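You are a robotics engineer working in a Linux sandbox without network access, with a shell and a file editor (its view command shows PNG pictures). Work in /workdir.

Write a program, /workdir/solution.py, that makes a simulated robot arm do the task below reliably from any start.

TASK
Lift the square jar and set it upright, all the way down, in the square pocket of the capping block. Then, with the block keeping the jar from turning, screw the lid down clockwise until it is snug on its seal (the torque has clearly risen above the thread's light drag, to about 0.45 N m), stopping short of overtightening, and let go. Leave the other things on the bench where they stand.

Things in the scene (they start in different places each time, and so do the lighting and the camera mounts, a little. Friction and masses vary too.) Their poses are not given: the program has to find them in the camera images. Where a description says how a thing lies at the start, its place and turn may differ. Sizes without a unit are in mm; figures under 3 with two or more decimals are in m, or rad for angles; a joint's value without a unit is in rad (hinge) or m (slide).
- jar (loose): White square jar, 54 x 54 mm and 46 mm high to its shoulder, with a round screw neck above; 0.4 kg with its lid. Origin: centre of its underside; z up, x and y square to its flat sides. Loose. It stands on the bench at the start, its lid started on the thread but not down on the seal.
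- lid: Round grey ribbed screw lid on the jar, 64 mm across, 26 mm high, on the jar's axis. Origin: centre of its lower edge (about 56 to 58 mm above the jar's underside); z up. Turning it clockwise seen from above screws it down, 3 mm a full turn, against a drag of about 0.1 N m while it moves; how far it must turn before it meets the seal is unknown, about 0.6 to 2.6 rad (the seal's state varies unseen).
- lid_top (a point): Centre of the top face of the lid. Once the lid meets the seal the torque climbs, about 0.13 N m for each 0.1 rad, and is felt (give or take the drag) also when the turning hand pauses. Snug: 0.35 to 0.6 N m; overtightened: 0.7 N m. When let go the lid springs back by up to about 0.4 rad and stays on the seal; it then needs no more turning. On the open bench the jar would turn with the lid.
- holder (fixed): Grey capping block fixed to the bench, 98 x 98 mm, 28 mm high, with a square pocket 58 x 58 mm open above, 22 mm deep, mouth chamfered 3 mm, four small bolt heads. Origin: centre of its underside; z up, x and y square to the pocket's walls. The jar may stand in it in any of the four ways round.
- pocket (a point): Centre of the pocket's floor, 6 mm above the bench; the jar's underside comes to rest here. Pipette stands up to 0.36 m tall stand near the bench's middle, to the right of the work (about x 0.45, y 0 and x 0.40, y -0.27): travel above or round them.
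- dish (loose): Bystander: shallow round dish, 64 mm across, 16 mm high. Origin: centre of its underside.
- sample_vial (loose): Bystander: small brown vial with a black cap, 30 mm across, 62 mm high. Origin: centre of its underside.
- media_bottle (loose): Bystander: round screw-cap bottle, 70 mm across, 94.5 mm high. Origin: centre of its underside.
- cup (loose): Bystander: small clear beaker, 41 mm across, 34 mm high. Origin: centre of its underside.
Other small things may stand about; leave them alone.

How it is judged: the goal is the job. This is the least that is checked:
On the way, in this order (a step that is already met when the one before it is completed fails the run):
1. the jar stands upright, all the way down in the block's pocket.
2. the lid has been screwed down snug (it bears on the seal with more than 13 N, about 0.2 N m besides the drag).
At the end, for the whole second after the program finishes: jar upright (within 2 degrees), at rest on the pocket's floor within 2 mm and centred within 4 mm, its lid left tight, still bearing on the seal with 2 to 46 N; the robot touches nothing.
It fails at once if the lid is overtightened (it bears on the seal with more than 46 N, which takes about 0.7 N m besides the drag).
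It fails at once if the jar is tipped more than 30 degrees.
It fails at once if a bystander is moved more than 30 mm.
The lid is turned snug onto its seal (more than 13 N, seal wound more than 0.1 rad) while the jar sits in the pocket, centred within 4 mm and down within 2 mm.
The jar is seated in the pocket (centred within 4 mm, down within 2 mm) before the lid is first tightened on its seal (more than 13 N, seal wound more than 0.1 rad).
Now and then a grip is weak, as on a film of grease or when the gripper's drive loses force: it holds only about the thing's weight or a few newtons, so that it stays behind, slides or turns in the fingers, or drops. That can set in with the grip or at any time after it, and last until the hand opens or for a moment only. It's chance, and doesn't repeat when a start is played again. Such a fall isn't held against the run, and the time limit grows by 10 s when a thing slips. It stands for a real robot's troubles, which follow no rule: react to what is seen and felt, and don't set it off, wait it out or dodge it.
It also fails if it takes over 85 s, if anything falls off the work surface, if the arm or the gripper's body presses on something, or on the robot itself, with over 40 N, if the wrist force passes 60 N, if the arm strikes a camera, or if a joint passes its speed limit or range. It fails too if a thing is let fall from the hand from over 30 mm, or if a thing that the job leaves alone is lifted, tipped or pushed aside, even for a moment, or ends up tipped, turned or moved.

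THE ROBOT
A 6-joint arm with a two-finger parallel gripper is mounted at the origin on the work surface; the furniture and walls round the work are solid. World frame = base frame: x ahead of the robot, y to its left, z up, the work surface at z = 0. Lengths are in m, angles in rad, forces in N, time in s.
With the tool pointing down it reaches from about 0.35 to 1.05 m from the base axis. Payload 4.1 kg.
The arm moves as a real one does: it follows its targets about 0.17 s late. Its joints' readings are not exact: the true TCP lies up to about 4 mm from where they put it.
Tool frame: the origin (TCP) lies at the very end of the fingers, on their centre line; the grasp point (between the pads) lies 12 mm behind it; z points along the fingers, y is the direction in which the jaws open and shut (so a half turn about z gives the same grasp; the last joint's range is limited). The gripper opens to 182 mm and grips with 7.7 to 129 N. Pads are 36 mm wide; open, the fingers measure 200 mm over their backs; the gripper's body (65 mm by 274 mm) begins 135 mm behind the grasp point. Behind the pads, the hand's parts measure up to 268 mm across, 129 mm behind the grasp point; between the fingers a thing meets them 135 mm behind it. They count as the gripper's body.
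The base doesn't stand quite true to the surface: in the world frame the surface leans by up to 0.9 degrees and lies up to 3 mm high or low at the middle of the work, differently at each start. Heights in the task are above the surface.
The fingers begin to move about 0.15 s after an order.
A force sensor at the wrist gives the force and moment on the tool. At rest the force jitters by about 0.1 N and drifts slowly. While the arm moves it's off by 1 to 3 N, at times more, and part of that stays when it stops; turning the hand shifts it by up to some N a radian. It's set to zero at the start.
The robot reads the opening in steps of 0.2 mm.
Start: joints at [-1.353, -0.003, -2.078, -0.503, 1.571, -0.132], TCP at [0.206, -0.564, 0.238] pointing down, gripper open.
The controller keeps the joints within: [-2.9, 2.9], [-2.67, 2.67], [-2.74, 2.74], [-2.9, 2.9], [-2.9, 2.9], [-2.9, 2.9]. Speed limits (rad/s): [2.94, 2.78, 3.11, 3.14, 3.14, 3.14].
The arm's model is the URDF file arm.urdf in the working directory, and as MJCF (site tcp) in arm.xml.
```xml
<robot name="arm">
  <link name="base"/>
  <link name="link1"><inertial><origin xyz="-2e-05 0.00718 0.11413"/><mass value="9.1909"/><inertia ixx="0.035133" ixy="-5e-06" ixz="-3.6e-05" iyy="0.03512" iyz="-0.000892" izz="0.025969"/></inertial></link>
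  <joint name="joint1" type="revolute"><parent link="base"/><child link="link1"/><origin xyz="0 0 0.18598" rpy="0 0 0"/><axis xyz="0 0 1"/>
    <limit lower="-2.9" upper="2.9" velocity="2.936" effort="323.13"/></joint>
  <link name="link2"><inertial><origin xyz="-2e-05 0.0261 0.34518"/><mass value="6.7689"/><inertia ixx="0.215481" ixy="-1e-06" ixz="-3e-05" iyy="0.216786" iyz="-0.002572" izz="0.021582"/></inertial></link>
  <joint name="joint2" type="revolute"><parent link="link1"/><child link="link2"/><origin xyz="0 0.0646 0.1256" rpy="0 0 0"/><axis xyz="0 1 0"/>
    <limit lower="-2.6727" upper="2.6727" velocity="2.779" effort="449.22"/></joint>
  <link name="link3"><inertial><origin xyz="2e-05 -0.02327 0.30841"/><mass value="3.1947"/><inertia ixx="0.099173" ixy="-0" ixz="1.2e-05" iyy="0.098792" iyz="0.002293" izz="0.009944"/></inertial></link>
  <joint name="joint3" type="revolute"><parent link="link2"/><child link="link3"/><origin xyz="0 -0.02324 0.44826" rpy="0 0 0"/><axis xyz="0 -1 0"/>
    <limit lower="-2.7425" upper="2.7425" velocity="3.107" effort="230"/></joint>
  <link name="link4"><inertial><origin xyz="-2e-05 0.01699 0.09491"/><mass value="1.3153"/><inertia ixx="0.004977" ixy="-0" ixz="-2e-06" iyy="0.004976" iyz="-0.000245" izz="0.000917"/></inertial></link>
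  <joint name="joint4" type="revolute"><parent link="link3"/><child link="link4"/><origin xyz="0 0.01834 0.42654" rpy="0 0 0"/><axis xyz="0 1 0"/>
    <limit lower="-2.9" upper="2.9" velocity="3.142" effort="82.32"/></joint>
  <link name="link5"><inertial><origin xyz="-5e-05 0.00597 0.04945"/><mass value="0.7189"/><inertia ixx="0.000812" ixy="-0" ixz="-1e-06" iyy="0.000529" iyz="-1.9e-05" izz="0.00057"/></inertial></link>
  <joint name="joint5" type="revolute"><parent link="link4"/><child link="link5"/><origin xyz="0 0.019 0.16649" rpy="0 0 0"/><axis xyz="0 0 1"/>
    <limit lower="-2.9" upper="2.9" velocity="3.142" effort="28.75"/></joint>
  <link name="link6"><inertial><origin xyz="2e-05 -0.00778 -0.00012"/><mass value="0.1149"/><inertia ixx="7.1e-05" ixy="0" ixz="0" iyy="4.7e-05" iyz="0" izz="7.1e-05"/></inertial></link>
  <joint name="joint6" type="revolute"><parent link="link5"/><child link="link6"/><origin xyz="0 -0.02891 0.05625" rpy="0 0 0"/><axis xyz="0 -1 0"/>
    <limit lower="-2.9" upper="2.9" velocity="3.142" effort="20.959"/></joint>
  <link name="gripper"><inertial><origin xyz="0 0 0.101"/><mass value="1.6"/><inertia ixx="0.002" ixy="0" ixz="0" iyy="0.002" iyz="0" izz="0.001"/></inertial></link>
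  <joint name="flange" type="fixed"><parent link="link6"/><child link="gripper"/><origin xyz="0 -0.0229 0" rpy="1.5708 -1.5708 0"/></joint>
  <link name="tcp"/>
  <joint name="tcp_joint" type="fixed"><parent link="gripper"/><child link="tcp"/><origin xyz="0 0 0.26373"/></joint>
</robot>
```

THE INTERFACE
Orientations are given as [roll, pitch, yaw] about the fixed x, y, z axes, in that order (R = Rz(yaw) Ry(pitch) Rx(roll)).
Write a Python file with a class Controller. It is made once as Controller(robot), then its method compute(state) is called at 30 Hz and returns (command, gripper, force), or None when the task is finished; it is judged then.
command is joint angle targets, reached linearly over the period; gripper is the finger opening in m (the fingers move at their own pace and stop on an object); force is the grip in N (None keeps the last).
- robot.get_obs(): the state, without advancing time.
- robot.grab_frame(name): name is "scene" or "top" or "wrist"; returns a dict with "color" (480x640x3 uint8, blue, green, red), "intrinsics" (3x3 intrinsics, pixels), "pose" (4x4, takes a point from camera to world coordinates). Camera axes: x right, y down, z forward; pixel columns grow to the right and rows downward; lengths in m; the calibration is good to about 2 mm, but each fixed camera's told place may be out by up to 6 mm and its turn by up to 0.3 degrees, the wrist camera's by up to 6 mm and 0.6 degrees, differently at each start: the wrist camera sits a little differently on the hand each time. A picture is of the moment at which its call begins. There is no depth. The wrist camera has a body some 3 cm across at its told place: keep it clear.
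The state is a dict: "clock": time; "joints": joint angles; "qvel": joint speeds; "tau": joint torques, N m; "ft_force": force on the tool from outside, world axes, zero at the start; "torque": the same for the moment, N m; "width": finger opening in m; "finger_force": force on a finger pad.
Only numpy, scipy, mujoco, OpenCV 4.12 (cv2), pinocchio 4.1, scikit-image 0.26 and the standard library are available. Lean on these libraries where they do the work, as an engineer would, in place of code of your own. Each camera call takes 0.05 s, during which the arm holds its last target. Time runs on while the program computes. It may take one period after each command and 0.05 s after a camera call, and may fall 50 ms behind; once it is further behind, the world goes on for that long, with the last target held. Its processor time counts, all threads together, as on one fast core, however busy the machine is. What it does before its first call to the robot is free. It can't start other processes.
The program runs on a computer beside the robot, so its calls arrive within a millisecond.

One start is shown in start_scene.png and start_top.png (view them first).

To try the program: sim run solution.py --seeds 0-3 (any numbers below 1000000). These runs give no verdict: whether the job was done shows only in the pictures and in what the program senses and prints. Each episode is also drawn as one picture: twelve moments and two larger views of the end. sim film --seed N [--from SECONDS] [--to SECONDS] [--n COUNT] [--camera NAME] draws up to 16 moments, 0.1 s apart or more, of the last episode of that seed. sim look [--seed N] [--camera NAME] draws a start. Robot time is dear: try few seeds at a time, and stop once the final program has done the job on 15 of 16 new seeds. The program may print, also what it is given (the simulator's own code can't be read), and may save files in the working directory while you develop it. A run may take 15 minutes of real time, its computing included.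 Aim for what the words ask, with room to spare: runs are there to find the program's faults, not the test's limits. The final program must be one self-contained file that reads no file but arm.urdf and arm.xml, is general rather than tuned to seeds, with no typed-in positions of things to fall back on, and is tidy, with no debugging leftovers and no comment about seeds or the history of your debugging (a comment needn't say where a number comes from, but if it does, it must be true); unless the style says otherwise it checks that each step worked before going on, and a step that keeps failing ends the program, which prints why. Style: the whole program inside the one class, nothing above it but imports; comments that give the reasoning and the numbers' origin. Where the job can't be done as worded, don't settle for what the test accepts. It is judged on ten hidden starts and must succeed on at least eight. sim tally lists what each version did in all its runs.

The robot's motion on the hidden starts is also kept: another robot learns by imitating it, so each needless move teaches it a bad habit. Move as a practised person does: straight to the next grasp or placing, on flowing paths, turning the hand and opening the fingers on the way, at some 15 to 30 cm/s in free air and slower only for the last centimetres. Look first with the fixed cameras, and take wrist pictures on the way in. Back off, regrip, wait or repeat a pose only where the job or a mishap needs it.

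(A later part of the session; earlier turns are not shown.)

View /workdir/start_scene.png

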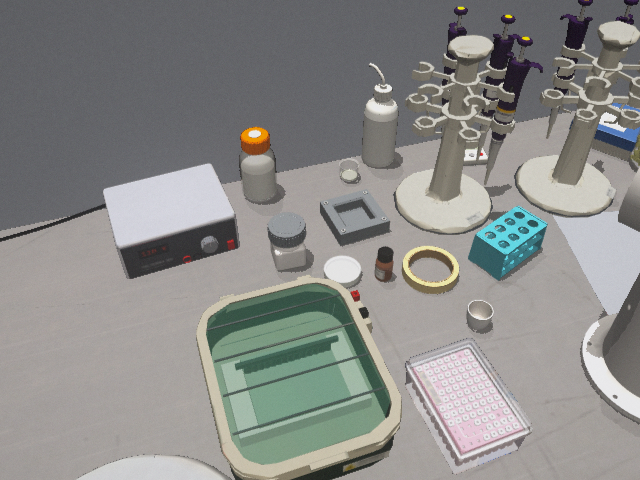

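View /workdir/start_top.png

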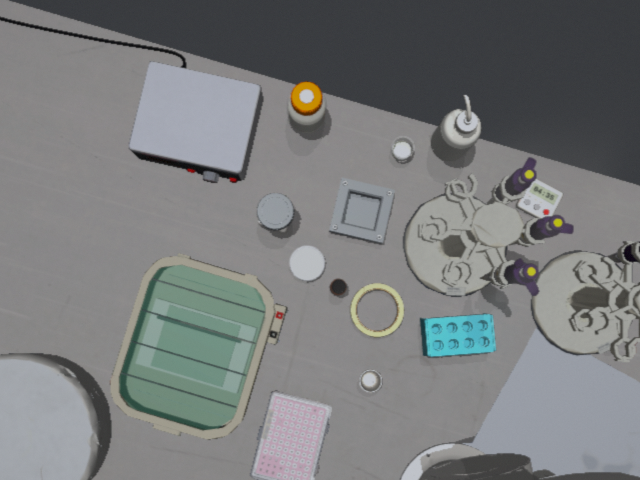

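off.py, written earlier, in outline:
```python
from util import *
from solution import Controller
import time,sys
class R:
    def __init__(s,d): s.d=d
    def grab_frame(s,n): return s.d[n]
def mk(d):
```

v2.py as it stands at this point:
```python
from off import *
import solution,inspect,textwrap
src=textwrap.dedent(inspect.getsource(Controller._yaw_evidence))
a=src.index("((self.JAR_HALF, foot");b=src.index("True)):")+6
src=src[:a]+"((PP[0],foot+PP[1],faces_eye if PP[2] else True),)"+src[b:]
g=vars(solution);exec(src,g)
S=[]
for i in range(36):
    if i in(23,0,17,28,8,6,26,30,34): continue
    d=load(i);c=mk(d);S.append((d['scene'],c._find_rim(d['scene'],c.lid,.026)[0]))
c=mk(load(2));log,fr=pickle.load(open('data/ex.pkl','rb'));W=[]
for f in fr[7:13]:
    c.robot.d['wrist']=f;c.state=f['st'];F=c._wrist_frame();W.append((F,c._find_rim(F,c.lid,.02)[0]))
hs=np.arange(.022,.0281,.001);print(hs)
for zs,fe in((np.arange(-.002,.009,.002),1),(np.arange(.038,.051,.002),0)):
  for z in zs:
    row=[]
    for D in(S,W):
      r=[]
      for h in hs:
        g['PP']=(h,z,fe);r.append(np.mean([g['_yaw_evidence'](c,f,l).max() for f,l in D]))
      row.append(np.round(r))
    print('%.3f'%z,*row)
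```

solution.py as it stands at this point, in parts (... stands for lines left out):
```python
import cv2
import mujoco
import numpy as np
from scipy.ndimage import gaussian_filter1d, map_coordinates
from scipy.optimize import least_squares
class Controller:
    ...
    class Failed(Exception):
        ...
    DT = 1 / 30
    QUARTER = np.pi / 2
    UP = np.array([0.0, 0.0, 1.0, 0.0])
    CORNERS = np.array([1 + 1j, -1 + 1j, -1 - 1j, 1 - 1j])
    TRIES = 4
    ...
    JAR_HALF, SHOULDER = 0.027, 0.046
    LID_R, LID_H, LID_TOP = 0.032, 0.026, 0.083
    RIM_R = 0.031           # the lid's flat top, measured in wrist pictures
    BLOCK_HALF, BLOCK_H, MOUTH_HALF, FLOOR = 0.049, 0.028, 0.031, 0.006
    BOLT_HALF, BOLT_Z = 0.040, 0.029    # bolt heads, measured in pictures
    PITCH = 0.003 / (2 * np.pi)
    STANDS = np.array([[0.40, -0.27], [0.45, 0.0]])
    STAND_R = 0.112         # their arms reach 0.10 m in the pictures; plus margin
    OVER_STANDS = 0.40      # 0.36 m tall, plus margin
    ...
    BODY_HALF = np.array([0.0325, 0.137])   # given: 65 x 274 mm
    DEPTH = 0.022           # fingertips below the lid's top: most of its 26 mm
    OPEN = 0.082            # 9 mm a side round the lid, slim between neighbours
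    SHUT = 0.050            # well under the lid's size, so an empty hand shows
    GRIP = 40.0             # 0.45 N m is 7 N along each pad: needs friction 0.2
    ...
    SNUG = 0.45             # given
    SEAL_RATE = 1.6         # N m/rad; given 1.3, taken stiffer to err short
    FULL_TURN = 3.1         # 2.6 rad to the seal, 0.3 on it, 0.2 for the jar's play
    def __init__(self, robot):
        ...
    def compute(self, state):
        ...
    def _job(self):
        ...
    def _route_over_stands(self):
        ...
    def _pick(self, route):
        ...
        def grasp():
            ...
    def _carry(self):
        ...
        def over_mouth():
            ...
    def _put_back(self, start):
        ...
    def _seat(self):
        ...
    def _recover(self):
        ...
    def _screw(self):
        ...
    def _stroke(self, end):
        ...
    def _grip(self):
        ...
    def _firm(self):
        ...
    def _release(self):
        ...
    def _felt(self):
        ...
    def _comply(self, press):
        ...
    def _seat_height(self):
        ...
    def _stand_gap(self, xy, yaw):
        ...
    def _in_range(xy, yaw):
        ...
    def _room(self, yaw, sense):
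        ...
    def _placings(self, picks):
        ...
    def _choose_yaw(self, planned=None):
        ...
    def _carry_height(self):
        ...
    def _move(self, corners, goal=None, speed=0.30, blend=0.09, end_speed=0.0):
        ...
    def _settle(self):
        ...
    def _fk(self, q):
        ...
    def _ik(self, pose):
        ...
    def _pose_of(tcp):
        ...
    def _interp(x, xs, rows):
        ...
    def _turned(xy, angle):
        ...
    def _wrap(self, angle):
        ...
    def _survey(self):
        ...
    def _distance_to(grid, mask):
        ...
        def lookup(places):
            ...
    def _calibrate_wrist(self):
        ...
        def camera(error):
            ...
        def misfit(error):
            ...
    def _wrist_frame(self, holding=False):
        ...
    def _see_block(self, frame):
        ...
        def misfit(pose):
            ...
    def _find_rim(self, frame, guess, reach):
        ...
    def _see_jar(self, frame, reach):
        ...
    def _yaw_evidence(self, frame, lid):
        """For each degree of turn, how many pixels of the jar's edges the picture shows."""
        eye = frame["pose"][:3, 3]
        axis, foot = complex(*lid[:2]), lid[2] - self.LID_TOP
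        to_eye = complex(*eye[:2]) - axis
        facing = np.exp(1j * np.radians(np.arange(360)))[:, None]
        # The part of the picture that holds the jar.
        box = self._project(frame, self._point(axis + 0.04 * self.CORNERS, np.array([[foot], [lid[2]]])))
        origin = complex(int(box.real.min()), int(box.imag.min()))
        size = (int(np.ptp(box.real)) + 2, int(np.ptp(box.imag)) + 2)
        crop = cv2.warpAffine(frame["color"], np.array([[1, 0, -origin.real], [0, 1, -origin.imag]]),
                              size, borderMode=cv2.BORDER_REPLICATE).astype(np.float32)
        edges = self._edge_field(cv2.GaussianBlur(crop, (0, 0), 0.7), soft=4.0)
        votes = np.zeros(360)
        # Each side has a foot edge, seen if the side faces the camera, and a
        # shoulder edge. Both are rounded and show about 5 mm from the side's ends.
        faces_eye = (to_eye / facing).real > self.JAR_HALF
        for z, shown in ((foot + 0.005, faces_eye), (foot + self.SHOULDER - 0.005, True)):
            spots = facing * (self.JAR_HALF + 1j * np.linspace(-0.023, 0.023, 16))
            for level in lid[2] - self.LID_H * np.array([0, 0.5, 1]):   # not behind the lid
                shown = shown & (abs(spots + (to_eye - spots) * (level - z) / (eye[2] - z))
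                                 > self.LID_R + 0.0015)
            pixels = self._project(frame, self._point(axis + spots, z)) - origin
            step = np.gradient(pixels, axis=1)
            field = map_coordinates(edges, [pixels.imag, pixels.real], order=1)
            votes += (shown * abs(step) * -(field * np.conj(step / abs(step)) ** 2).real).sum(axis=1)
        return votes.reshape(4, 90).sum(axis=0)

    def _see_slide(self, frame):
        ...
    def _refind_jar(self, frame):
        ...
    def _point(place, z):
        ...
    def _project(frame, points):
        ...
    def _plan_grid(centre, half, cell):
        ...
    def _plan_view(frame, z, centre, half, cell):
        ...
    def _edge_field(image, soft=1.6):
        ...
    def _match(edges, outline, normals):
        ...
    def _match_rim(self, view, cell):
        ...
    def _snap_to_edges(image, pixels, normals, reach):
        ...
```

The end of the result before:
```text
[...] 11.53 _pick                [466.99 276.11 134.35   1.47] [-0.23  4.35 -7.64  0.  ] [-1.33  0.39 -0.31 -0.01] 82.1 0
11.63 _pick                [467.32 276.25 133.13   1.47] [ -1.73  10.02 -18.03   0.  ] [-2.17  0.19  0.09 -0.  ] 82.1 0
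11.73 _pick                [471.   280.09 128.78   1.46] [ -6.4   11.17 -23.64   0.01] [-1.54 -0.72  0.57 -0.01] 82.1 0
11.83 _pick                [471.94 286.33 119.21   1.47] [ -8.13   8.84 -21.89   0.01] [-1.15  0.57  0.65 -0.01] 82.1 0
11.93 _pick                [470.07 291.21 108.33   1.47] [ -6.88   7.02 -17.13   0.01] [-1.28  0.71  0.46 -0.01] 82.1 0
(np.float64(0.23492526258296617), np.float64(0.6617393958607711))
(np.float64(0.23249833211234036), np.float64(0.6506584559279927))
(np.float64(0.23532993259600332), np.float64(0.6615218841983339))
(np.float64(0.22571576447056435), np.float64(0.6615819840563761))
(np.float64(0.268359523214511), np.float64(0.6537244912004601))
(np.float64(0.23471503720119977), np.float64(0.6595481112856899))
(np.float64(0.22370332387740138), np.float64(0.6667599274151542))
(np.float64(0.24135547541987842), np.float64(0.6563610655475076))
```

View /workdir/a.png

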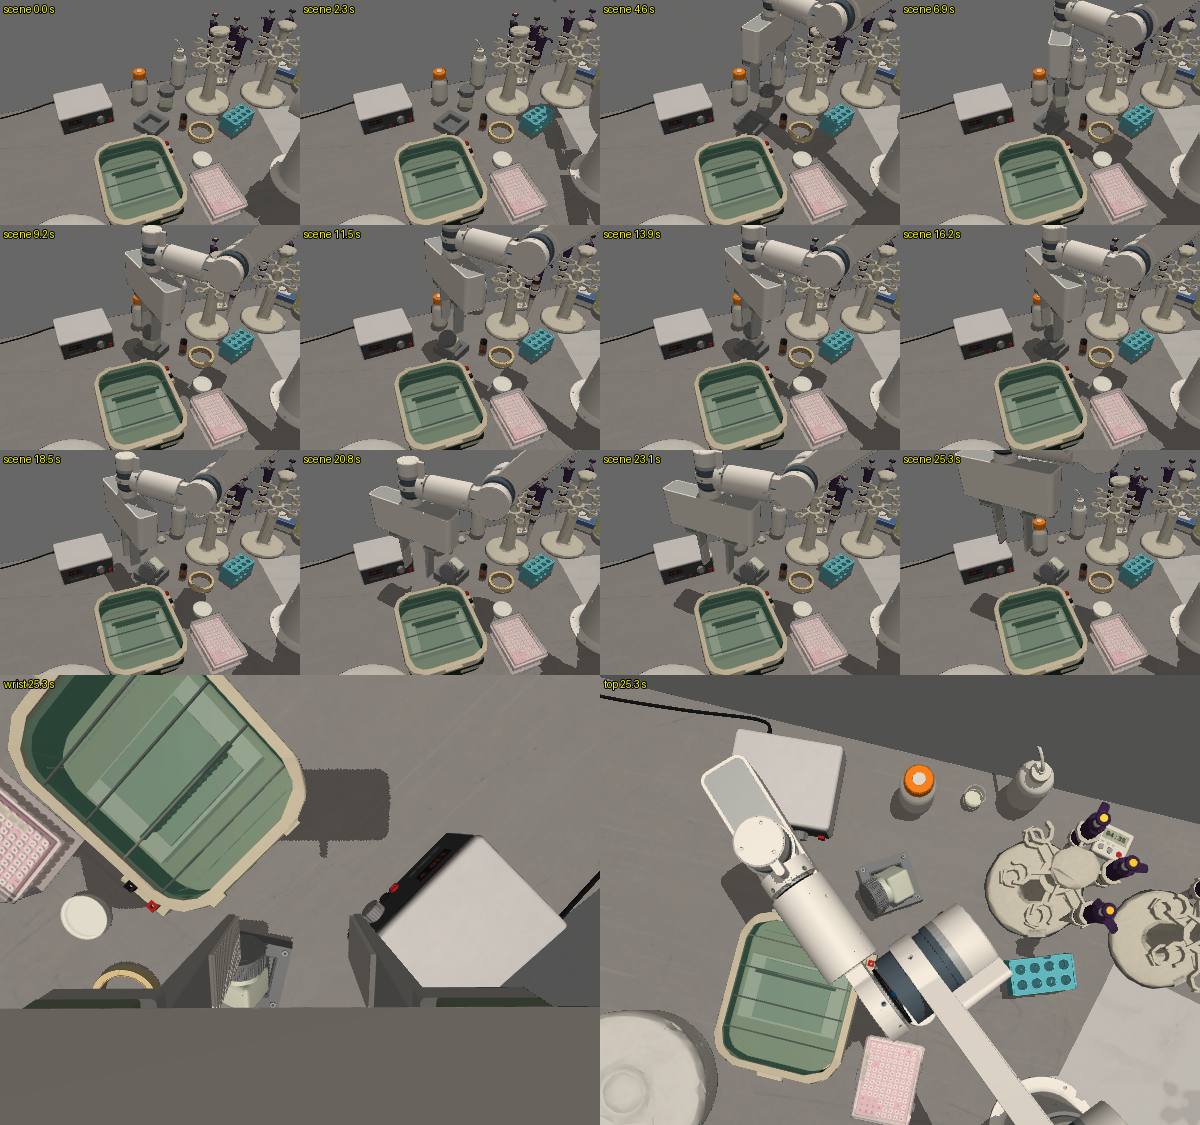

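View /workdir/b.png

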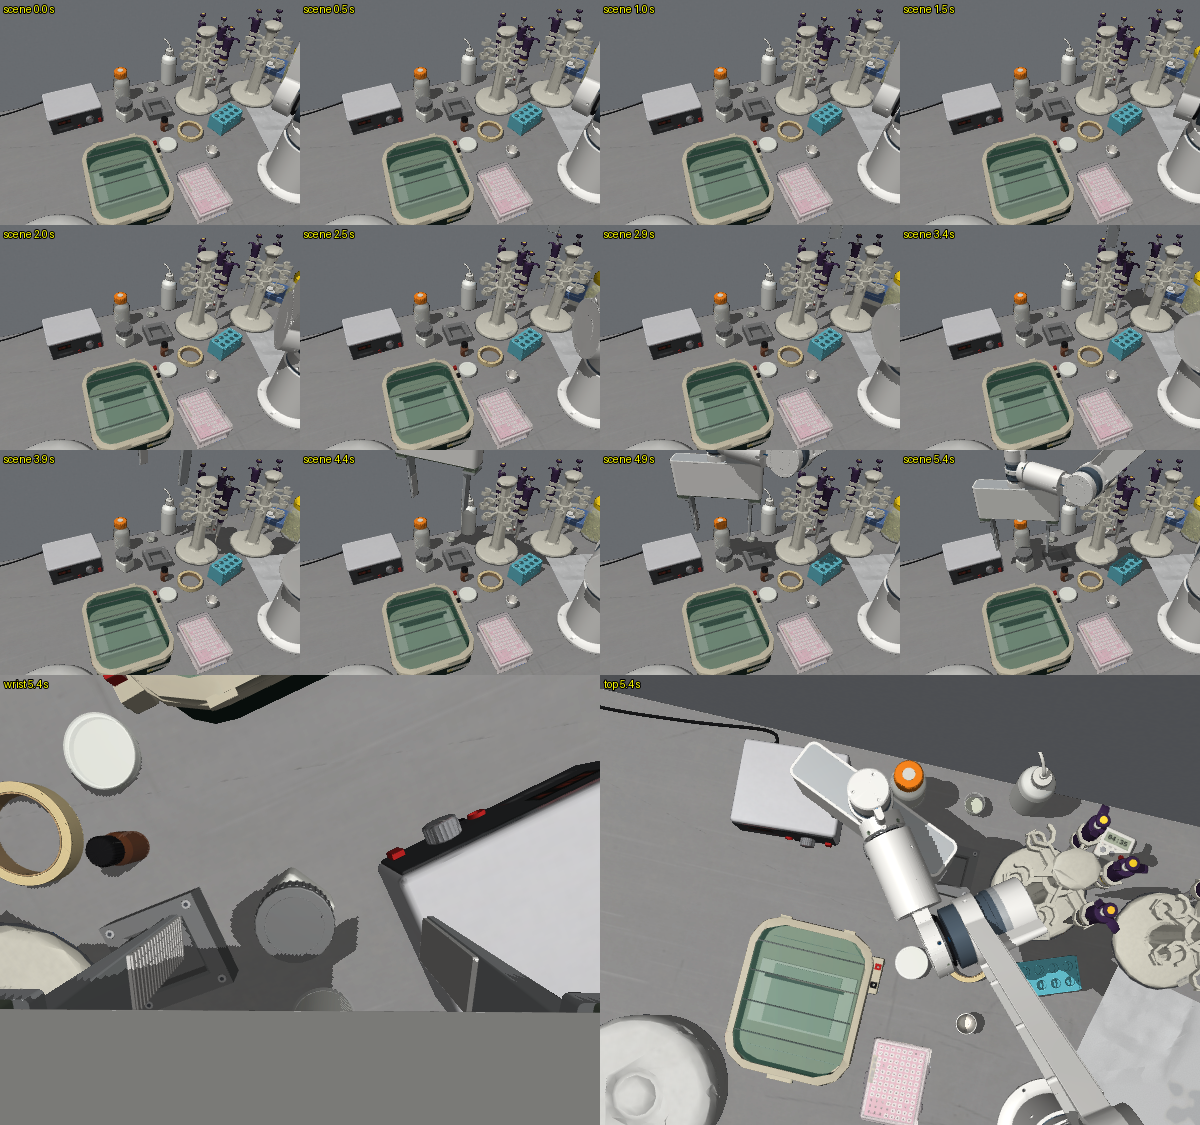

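```bash
cd /workdir; cat > lag.py <<'E'
from off import *
c=Controller(None)
rows=[]
for s in (0,1):
    log,fr=pickle.load(open(f'data/r{s}.pkl','rb'));c.q=log[0]['joints'];Q=[]
    for l in log: c.q=c._ik(l['target']);Q.append(c.q)
    Q=np.array(Q);t=np.array([l['clock'] for l in log]);J=np.array([l['joints'] for l in log])
    tc=np.r_[t[1:],t[-1]+1/30]
    for j in range(6):
        L=np.arange(.05,.3,.005);e=[np.std(np.interp(t-d,tc,Q[:,j])-J[:,j]) for d in L];print(s,j,L[np.argmin(e)].round(3),np.round(min(e),4))
    E=np.array([np.interp(t-.17,tc,Q[:,j])-J[:,j] for j in range(6)]).T;V=np.gradient(Q,axis=0)*30
    im=np.full((600,1800,3),255,np.uint8)
    for j in range(4):
        y0=75+150*j;cv2.line(im,(0,y0),(1800,y0),(200,200,200))
        cv2.polylines(im,[np.c_[t*190,y0-E[:,j]*5000].astype(np.int32)],False,(0,0,255));cv2.polylines(im,[np.c_[(t+.17)*190,y0-V[:,j]*100].astype(np.int32)],False,(255,0,0))
    rows.append(im)
cv2.imwrite('a.png',np.vstack(rows))
A=[]
for s in range(3):
    log,fr=pickle.load(open(f'data/r{s}.pkl','rb'));c=mk(dict({f['name']:f for f in fr[:3]},st=fr[0]['st']));R_=[]
    for f in fr[3:9]:
        c.robot.d['wrist']=f;c.state=f['st'];F=c._wrist_frame();l=log[min(f['k'],len(log)-1)];L=l['lid']
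        if len(R_)>3: L=F['hand'][:3]+np.r_[c._turned(l['held'][:2],F['hand'][3]),l['held'][2]]
        v=c._yaw_evidence(F,L);print(s,l['ph'],L,l['block'],np.degrees([l['jy'],l['by']]).round(1),v.argmax(),v.max().round(),l['held'])
        u0=c._project(F,L-[0,0,.03]);x0,y0=int(u0.real)-75,int(u0.imag)-75
        im=cv2.resize(f['color'][y0:y0+150,x0:x0+150],None,fx=2,fy=2,interpolation=cv2.INTER_CUBIC)
        for z in (L[2]-.078,L[2]-.042):
            for u in c._project(F,c._point(complex(*L[:2])+.027*c.CORNERS*np.exp(1j*np.radians(v.argmax())),z)): cv2.circle(im,(round((u.real-x0)*2),round((u.imag-y0)*2)),1,(0,0,255),-1)
        R_.append(im)
    A.append(np.hstack(R_+[np.zeros((300,300,3),np.uint8)]*(6-len(R_))))
cv2.imwrite('b.png',cv2.convertScaleAbs(np.vstack(A),alpha=1.5,beta=-30))
E
python3 lag.py
```

View /workdir/a.png

View /workdir/b.png

```text
0 0 0.17 0.0021
0 1 0.175 0.0032
0 2 0.21 0.0044
0 3 0.17 0.0044
0 4 0.065 0.0
0 5 0.155 0.0043
1 0 0.17 0.002
1 1 0.175 0.0035
1 2 0.185 0.0036
1 3 0.17 0.0051
1 4 0.295 0.0006
1 5 0.16 0.0028
0 _pick [0.4637 0.4192 0.0839] [0.5964 0.1959 0.0299] [ 4.  69.8] 1 25.0 0
0 _pick [0.4646 0.4181 0.0853] [0.596  0.196  0.0313] [ 3.  69.8] 72 8.0 0
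0 _pick [0.4639 0.4177 0.0853] [0.596  0.196  0.0313] [ 4.  69.8] 5 29.0 0
0 _carry [0.4645 0.418  0.0853] [0.596  0.196  0.0313] [ 2.  69.8] 0 60.0 [-0.0002 -0.0003  0.0216]
0 _carry [0.4579 0.4134 0.0975] [0.596  0.196  0.0313] [ 2.  69.8] 0 55.0 [-0.0002 -0.0003  0.0216]
0 _carry [0.5798 0.223  0.1348] [0.596  0.196  0.0313] [ 2.  69.8] 71 72.0 [-0.0002 -0.0003  0.0216]
1 _pick [0.5442 0.1513 0.0844] [0.4689 0.2771 0.0304] [49.  17.5] 46 5.0 0
1 _pick [0.5428 0.1519 0.0863] [0.4693 0.2766 0.0323] [49.  17.5] 48 15.0 0
1 _pick [0.5436 0.1521 0.088 ] [0.4699 0.276  0.034 ] [48.  17.5] 47 34.0 0
1 _carry [0.5442 0.1523 0.088 ] [0.4699 0.276  0.034 ] [48.  17.5] 52 36.0 [ 0.0004 -0.      0.0218]
1 _carry [0.5356 0.1514 0.1005] [0.4699 0.276  0.034 ] [48.  17.5] 55 33.0 [ 0.0004 -0.      0.0218]
1 _carry [0.4886 0.2477 0.1358] [0.4699 0.276  0.034 ] [48.  17.5] 7 36.0 [ 0.0004 -0.      0.0218]
2 _pick [0.5436 0.3017 0.0831] [0.5038 0.1742 0.0291] [16.  73.2] 25 7.0 0
2 _pick [0.5422 0.3035 0.0826] [0.5036 0.1745 0.0286] [16.  73.2] 16 13.0 0
2 _pick [0.5412 0.3027 0.0813] [0.5032 0.1743 0.0273] [15.  73.3] 14 29.0 0
```

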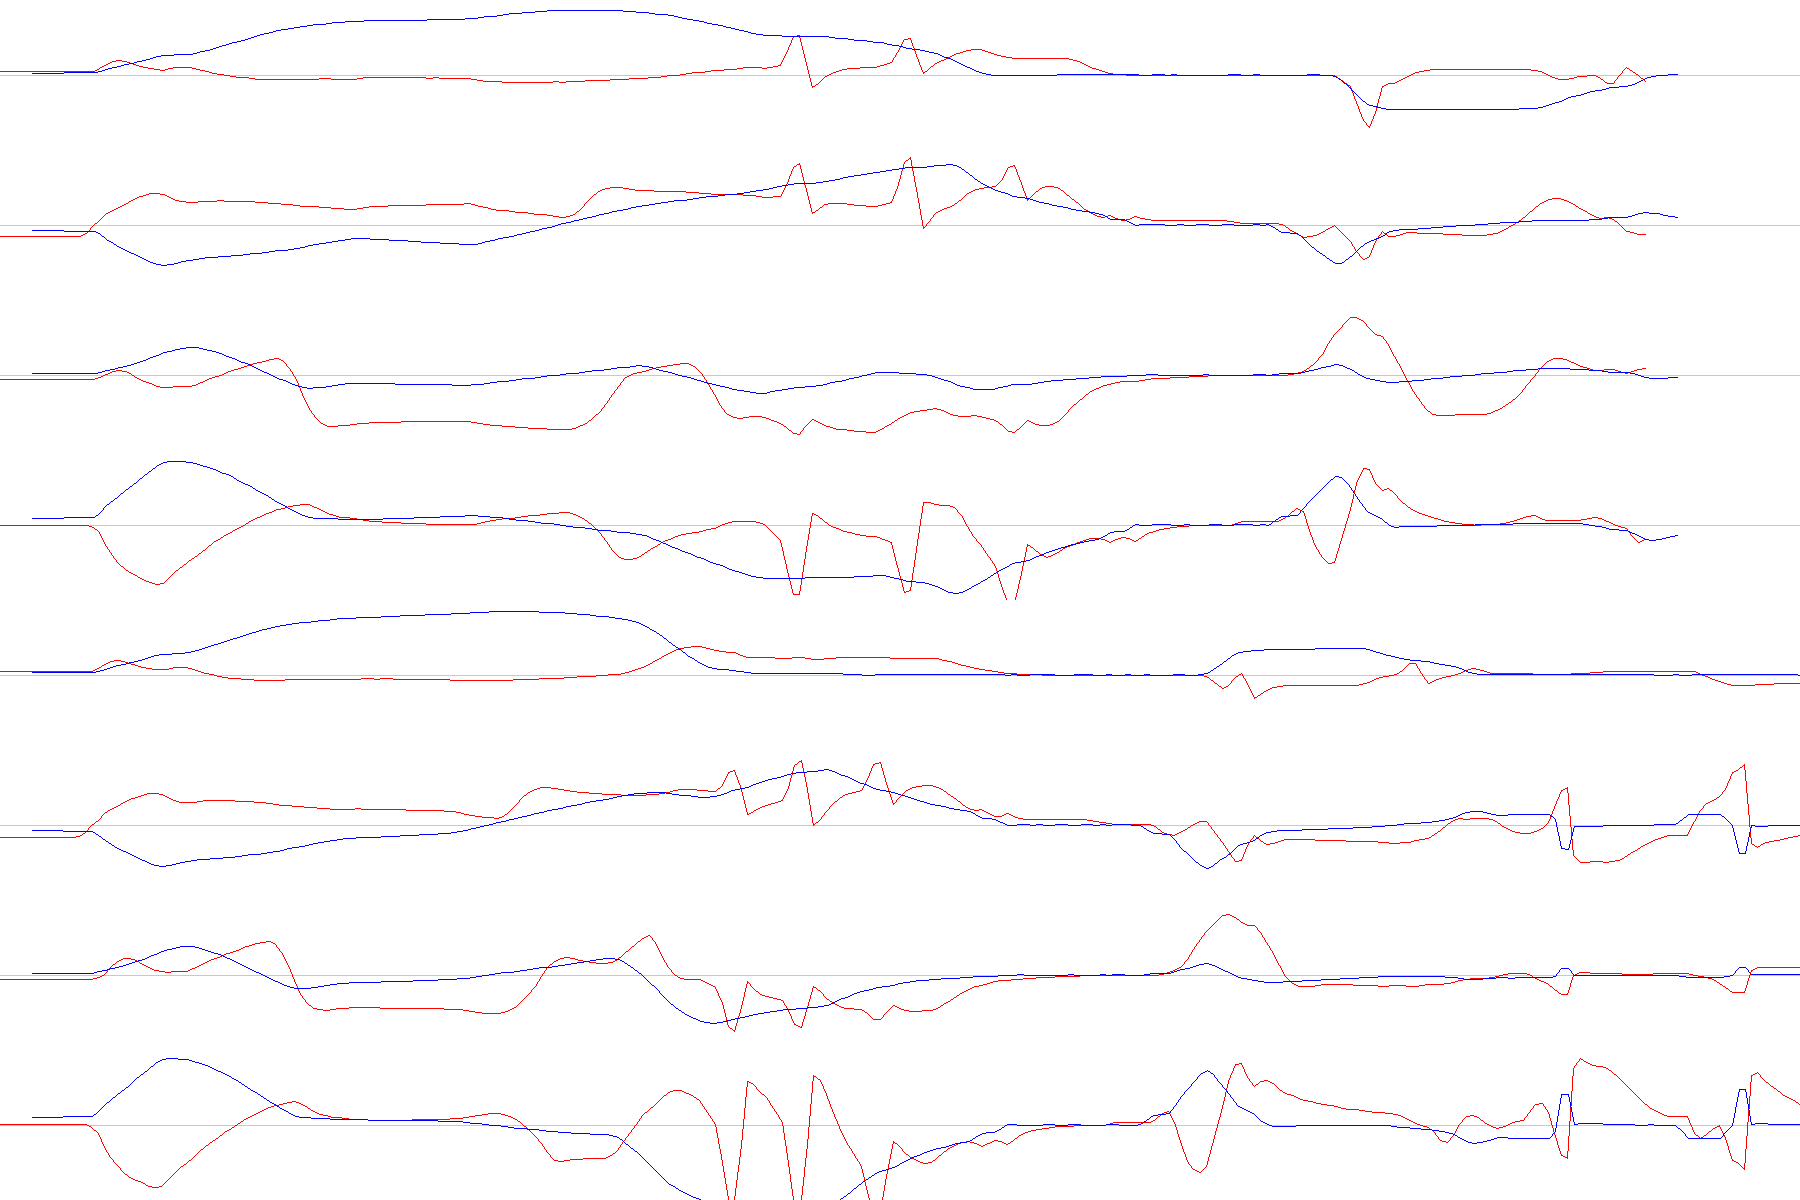

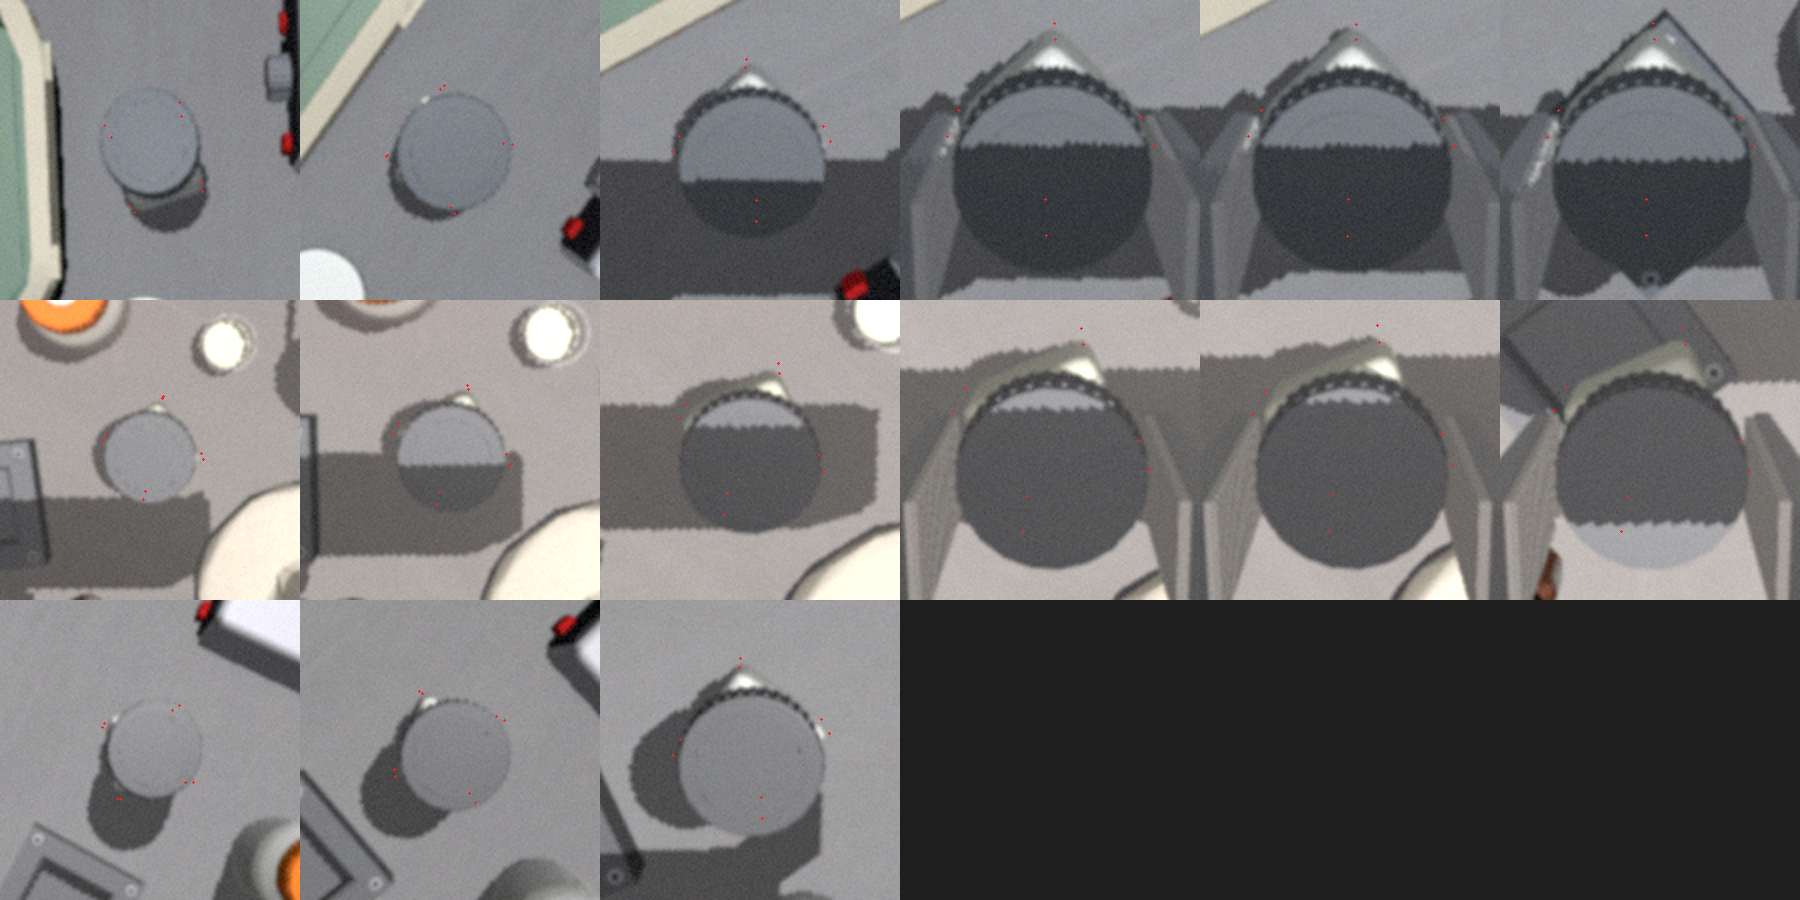

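```bash
cd /workdir; cat > fr.py <<'E'
from off import *
s=sys.argv[1];ks=list(map(int,sys.argv[2:]))
log,fr=pickle.load(open(f'data/r{s}.pkl','rb'));c=mk(dict({f['name']:f for f in fr[:3]},st=fr[0]['st']));A=[]
for k in ks:
    f=fr[k];c.robot.d['wrist']=f;c.state=f['st'];F=c._wrist_frame();l=log[min(f['k'],len(log)-1)];B=l['block']
    u0=c._project(F,B);M=np.array([[3,0,225-3*u0.real],[0,3,225-3*u0.imag]]);im=cv2.warpAffine(f['color'],M,(450,450),flags=cv2.INTER_CUBIC)
    for u in c._project(F,c._point(complex(*B[:2])+.04*c.CORNERS*np.exp(1j*l['by']),B[2])): cv2.circle(im,tuple(np.rint(M@[u.real,u.imag,1]).astype(int)),1,(0,0,255),-1)
    cv2.putText(im,'%d %.1f %s'%(k,l['clock'],l['ph']),(5,20),0,.6,(0,255,255));A.append(im)
while len(A)%4: A.append(A[0]*0)
cv2.imwrite('b.png',cv2.convertScaleAbs(np.vstack([np.hstack(A[k:k+4]) for k in range(0,len(A),4)]),alpha=1.5,beta=-30))
E
python3 fr.py 1 3 4 5 6 7 8 9 10
cat > st.py <<'E'
from off import *
from scipy.stats import theilslopes
# pipette buttons (yellow) and wall foot, averaged over starts
G=np.array([[.5254,-.0433,.345],[.4587,-.0833,.345],[.3897,-.046,.345]]);O=[];W=[]
for i in range(36):
    d=load(i);o=[]
    for g in G:
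        rs=[]
        for n in('top','scene'):
            f=d[n];u=proj(f,g);im=f['color'].astype(int);m=(im[...,2]-im[...,0]>70)&(im[...,1]-im[...,0]>50);y,x=np.nonzero(m);k=np.hypot(x-u[0],y-u[1])<16
            if k.sum()>3: rs.append(ray(f,(x[k].mean(),y[k].mean())))
        o.append(tri(*rs)[0] if len(rs)==2 else [np.nan]*3)
    O.append(o)
    f=d['top'];v=Controller._plan_view(f,0,(.7,.3),.5,.002).mean(2);P=[]
    for y in np.r_[-.15:-.1:.01,.08:.2:.01,.32:.35:.01,.62:.78:.01]:
        r=round((y+.2)/.002);c0=round((.659+.235*y-.2)/.002);P.append((.2+.002*(c0-12+.5+np.argmin(np.diff(v[r,c0-12:c0+13]))),y))
    P=np.array(P);W.append(theilslopes(P[:,0],P[:,1]-.2,method='joint')[:2])
print(np.nanmean(O,0),np.nanstd(O,0),O[2],np.mean(W,0),np.std(W,0))
E
python3 st.py; sim film --seed 0 --from 8.4 --to 8.65 --n 2 --camera top; cp pics/part_*_0.png /tmp/; ls pics
```

View /workdir/b.png

View /workdir/pics/film_41_0.png

```text
[[ 0.5186 -0.0356  0.3538]
 [ 0.4529 -0.0748  0.3539]
 [ 0.3849 -0.0384  0.3539]] [[0.0041 0.0047 0.0059]
 [0.0039 0.0049 0.006 ]
 [0.0037 0.0047 0.0059]] [array([ 0.5252, -0.0435,  0.3388]), array([ 0.4586, -0.0827,  0.3389]), array([ 0.3896, -0.0458,  0.3392])] [0.2171 0.7092] [0.0041 0.0045]
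picture: /workdir/pics/part_1_0.png
film_13_2.png
film_41_0.png
film_41_1.png
film_41_2.png
film_41_3.png
part_0_2.png
part_1_0.png
```

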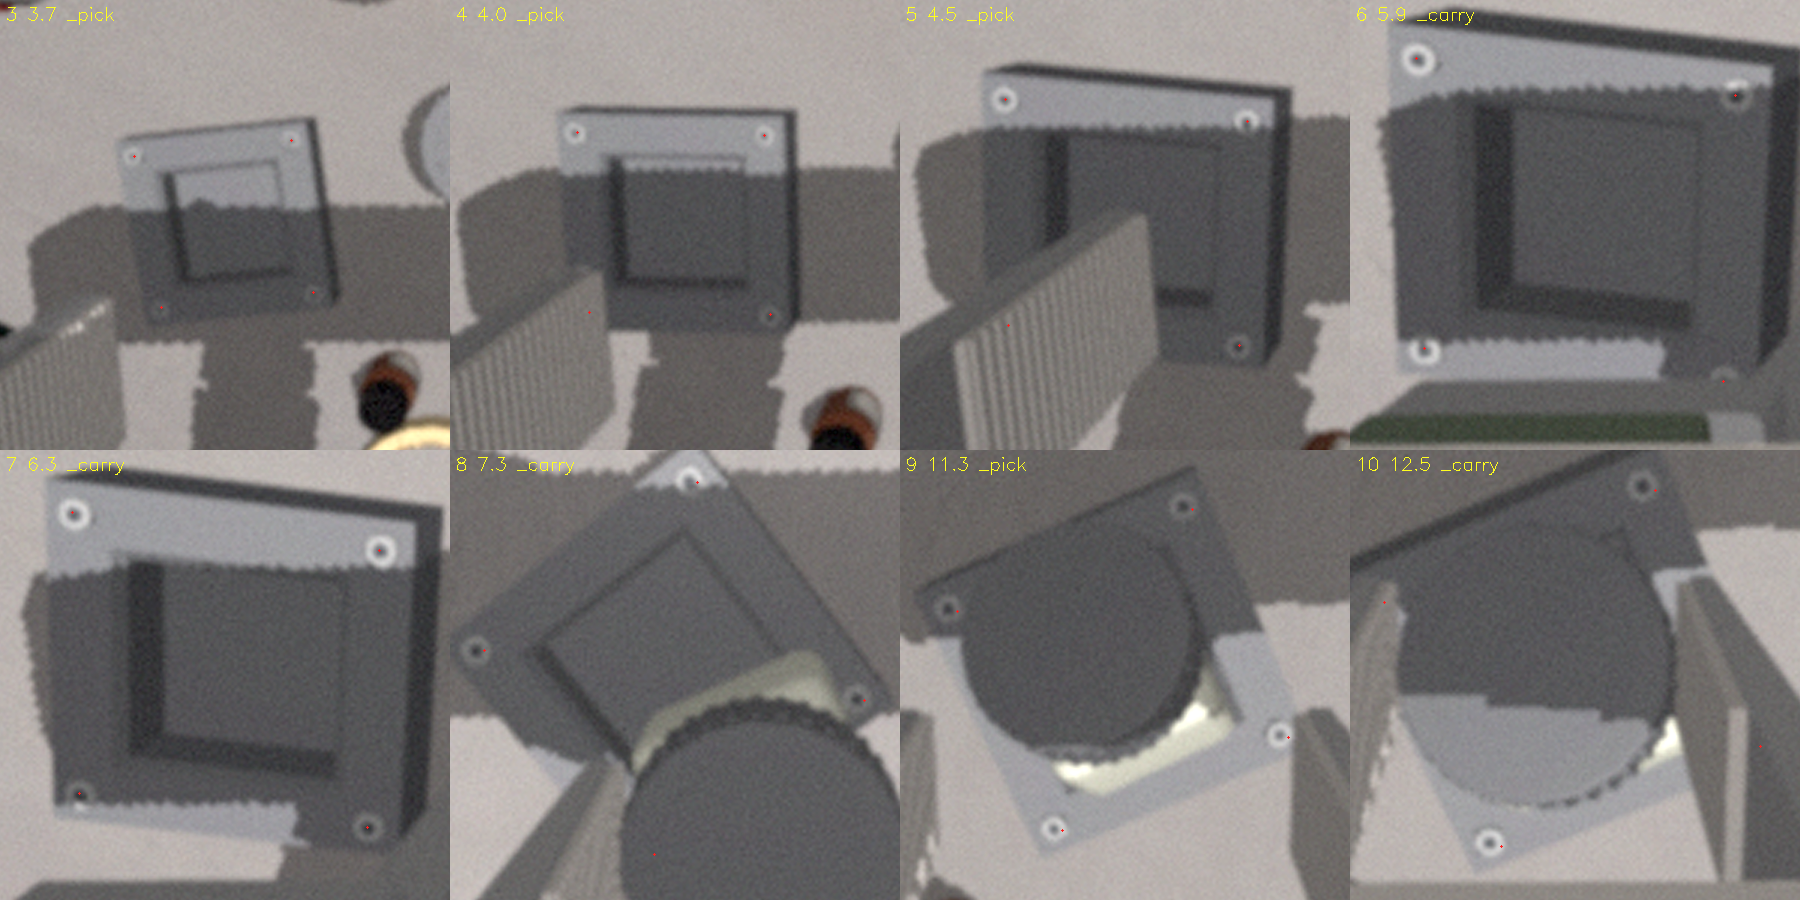

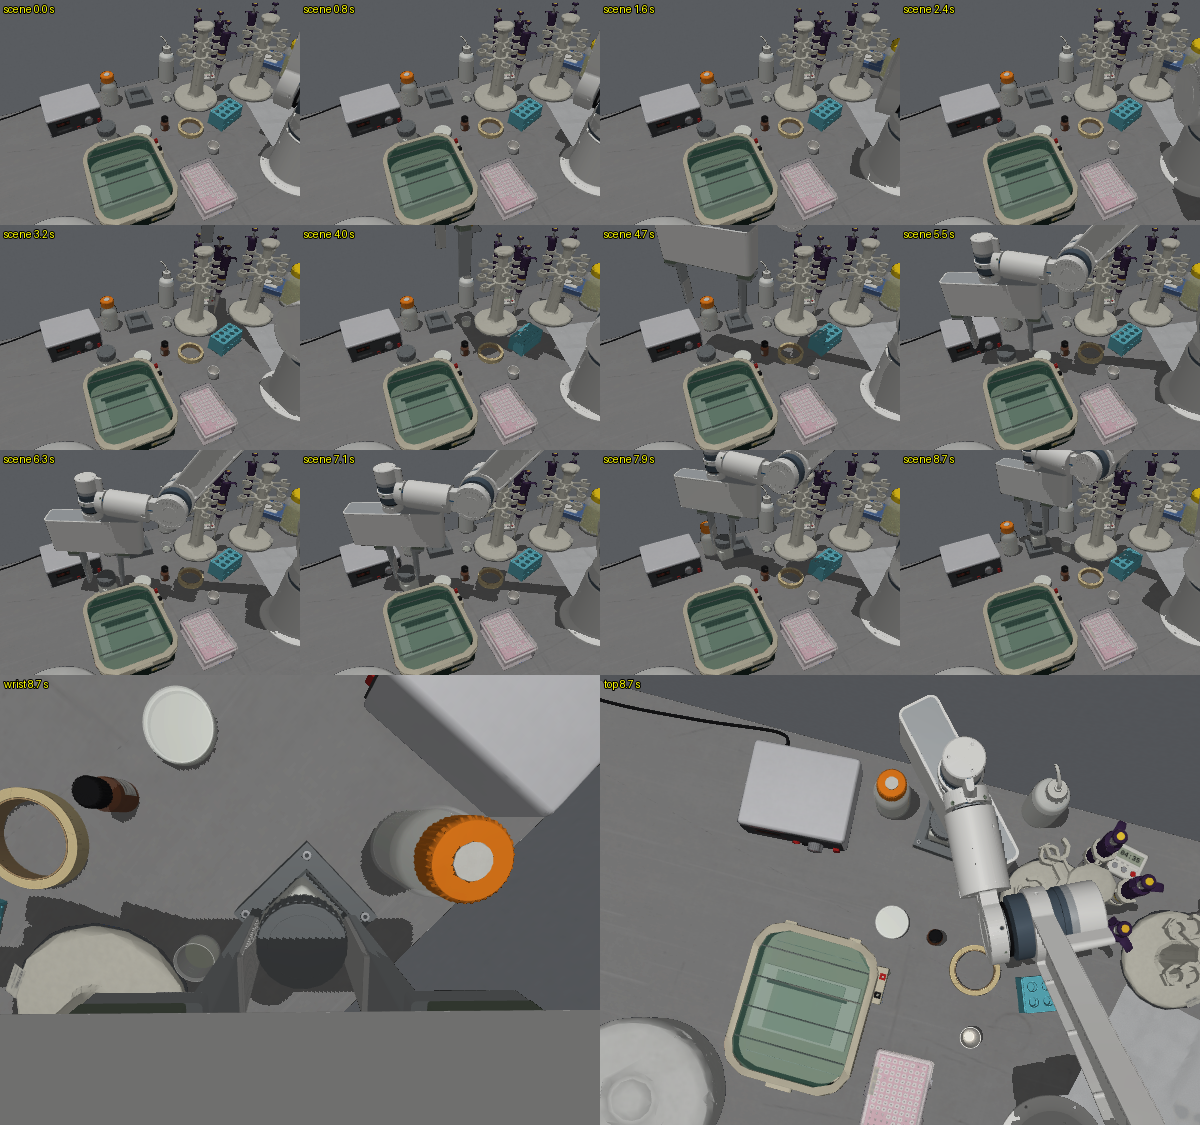

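```bash
cd /workdir; cat > lag.py <<'E'
from off import *
from scipy.optimize import least_squares
from scipy.signal import lfilter
c=Controller(None)
for s in (0,1,2,3):
    log,fr=pickle.load(open(f'data/r{s}.pkl','rb'));log=[l for l in log[:-2] if l['clock']<7.9];c.q=log[0]['joints'];Q=[]
    for l in log: c.q=c._ik(l['target']);Q.append(c.q)
    Q=np.array(Q);t=np.array([l['clock'] for l in log]);J=np.array([l['joints'] for l in log]);V=np.array([l['qvel'] for l in log])
    te=np.r_[t[1:],t[-1]+1/30];tt=np.c_[te-1/30+1e-4,te].ravel();tt=np.maximum.accumulate(tt);QQ=np.stack([np.vstack([J[:1],Q[:-1]]),Q],1).reshape(-1,6);T=np.arange(0,t[-1]+.1,.002)
    for j in (0,1,2,3,5):
        def res(p):
            u=np.interp(T-p[0],tt,QQ[:,j])-J[0,j];a=np.exp(-.002/p[1])
            for _ in range(2): u=lfilter([1-a],[1,-a],u)
            return np.interp(t,T,u)+J[0,j]-p[2]*np.tanh(V[:,j]/p[3])-J[:,j]
        r=least_squares(res,[.08,.04,.005,.08],bounds=([0,.005,-.02,.01],[.3,.2,.05,.5]),x_scale=[.01,.01,.001,.01]);print(s,j,r.x,round(r.x[0]+2*r.x[1],3),np.std(r.fun).round(4))
E
python3 lag.py
cat > v2.py <<'E'
from off import *
import solution,inspect,textwrap
src=textwrap.dedent(inspect.getsource(Controller._yaw_evidence))
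src=src.replace("((foot + 0.005, faces_eye), (foot + self.SHOULDER - 0.005, True))","((foot+PP[1],faces_eye if PP[2] else True),)").replace("facing * (self.JAR_HALF +","facing * (PP[0] +").replace("self._edge_field(cv2.GaussianBlur(crop, (0, 0), 0.7), soft=4.0)","EF(crop)").replace("0.023","0.021")
def EF(image):
    image=cv2.GaussianBlur(image,(0,0),.5)
    gx, gy = cv2.Sobel(image, -1, 1, 0, scale=1 / 8), cv2.Sobel(image, -1, 0, 1, scale=1 / 8)
    xx, yy, xy = (p.mean(2) for p in (gx * gx, gy * gy, gx * gy))
    return (xx - yy + 2j * xy) / (cv2.dilate(xx + yy,np.ones((3,3))) + 6)
g=vars(solution);g['EF']=EF;exec(src,g)
S=[]
for i in range(36):
    if i in(0,17,28,8,6,26,30,34): continue
    d=load(i);c=mk(d);S.append((d['scene'],c._find_rim(d['scene'],c.lid,.026)[0]))
c=mk(load(2));log,fr=pickle.load(open('data/ex.pkl','rb'));W=[]
for f in fr[8:13:2]:
    c.robot.d['wrist']=f;c.state=f['st'];F=c._wrist_frame();W.append((F,c._find_rim(F,c.lid,.02)[0]))
for s in (0,1):
    log,fr=pickle.load(open(f'data/r{s}.pkl','rb'));c=mk(dict({f['name']:f for f in fr[:3]},st=fr[0]['st']))
    for f in fr[5:7]: c.robot.d['wrist']=f;c.state=f['st'];W.append((c._wrist_frame(),log[f['k']]['lid']))
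hs=np.arange(.023,.0291,.001);print(hs)
for zs,fe in((np.arange(0,.009,.002),1),(np.arange(.038,.049,.002),0)):
  for z in zs:
    row=[]
    for D in(S,W):
      r=[]
      for h in hs:
        g['PP']=(h,z,fe);r.append(np.mean([g['_yaw_evidence'](c,f,l).max() for f,l in D]))
      row.append(np.round(r))
    g['PP']=(.0265,z,fe)
    print('%.3f'%z,*row,[int(g['_yaw_evidence'](c,f,l).argmax()) for f,l in W])
im=np.hstack([cv2.resize(c._plan_view(f,l[2]-.04,l[:2],.06,.0002),(600,600)) for f,l in W[2::2]]).astype(np.uint8)
im=cv2.convertScaleAbs(im,alpha=1.5,beta=-30)
for k,y in enumerate((14,1,50)):
    for h in (.027,):
        u=300+600*k+300j+h*c.CORNERS*np.exp(1j*np.radians(y))/.0002;cv2.polylines(im,[np.c_[u.real,u.imag].astype(np.int32)],True,(0,0,255))
cv2.imwrite('a.png',im)
E
python3 v2.py
```

View /workdir/a.png

```text
0 0 [0.0859 0.0389 0.0039 0.0187] 0.164 0.0013
0 1 [ 0.1042  0.0389 -0.0017  0.18  ] 0.182 0.0029
0 2 [0.0619 0.0363 0.0108 0.0307] 0.135 0.0034
0 3 [0.0323 0.0627 0.0069 0.1863] 0.158 0.0021
0 5 [0.0253 0.0665 0.0008 0.073 ] 0.158 0.0003
1 0 [0.0633 0.0522 0.0017 0.01  ] 0.168 0.0015
1 1 [0.0936 0.0386 0.0024 0.1736] 0.171 0.0031
1 2 [0.0419 0.0627 0.0053 0.036 ] 0.167 0.0024
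1 3 [0.0315 0.0659 0.0037 0.0526] 0.163 0.0025
1 5 [0.0217 0.0656 0.0036 0.0541] 0.153 0.0011
2 0 [0.0603 0.0521 0.004  0.01  ] 0.165 0.0006
2 1 [ 0.1073  0.038  -0.0021  0.0896] 0.183 0.0023
2 2 [0.0361 0.0603 0.0068 0.0159] 0.157 0.0015
2 3 [0.0319 0.0649 0.0047 0.0846] 0.162 0.0017
2 5 [0.0265 0.0656 0.001  0.01  ] 0.158 0.0003
3 0 [0.0648 0.05   0.0035 0.0175] 0.165 0.0004
3 1 [0.1309 0.0154 0.0039 0.2567] 0.162 0.0019
3 2 [0.0628 0.0467 0.0067 0.01  ] 0.156 0.0022
3 3 [0.0456 0.0562 0.0047 0.0597] 0.158 0.0018
3 5 [0.0269 0.0655 0.0009 0.061 ] 0.158 0.0004
[0.023 0.024 0.025 0.026 0.027 0.028 0.029]
0.000 [18. 16. 15. 15. 14. 13. 13.] [14. 16. 17. 18. 23. 24. 21.] [10, 13, 12, 65, 89, 48, 52]
0.002 [18. 19. 18. 17. 15. 14. 13.] [12. 15. 16. 18. 22. 25. 21.] [8, 11, 11, 13, 89, 47, 52]
0.004 [12. 16. 19. 20. 18. 15. 14.] [13. 14. 16. 18. 22. 26. 22.] [9, 11, 10, 14, 88, 47, 51]
0.006 [ 7.  9. 13. 18. 21. 20. 17.] [13. 14. 16. 17. 21. 25. 23.] [8, 10, 10, 13, 86, 49, 51]
0.008 [ 5.  6.  7. 10. 15. 19. 20.] [14. 13. 16. 16. 20. 25. 24.] [22, 10, 9, 12, 85, 48, 50]
0.038 [12. 13. 11.  9.  8.  6.  6.] [ 3.  6.  8. 13. 12. 14. 16.] [14, 14, 14, 2, 3, 42, 53]
0.040 [ 9. 12. 14. 14. 12.  9.  7.] [ 2.  4.  7. 12. 12. 14. 16.] [14, 14, 15, 2, 3, 42, 44]
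0.042 [ 7.  8. 11. 14. 15. 14. 11.] [ 1.  3.  6. 10. 13. 13. 15.] [14, 14, 15, 2, 3, 43, 44]
0.044 [ 7.  7.  8.  9. 11. 13. 13.] [ 1.  3.  5.  9. 13. 12. 14.] [15, 14, 15, 2, 2, 43, 44]
0.046 [ 5.  6.  7.  8.  8.  9. 10.] [ 0.  3.  4.  8. 12. 11. 15.] [14, 14, 15, 2, 1, 50, 52]
0.048 [3. 4. 6. 7. 8. 9. 9.] [ 0.  2.  4.  6. 11. 11. 14.] [14, 14, 14, 2, 1, 50, 50]
```

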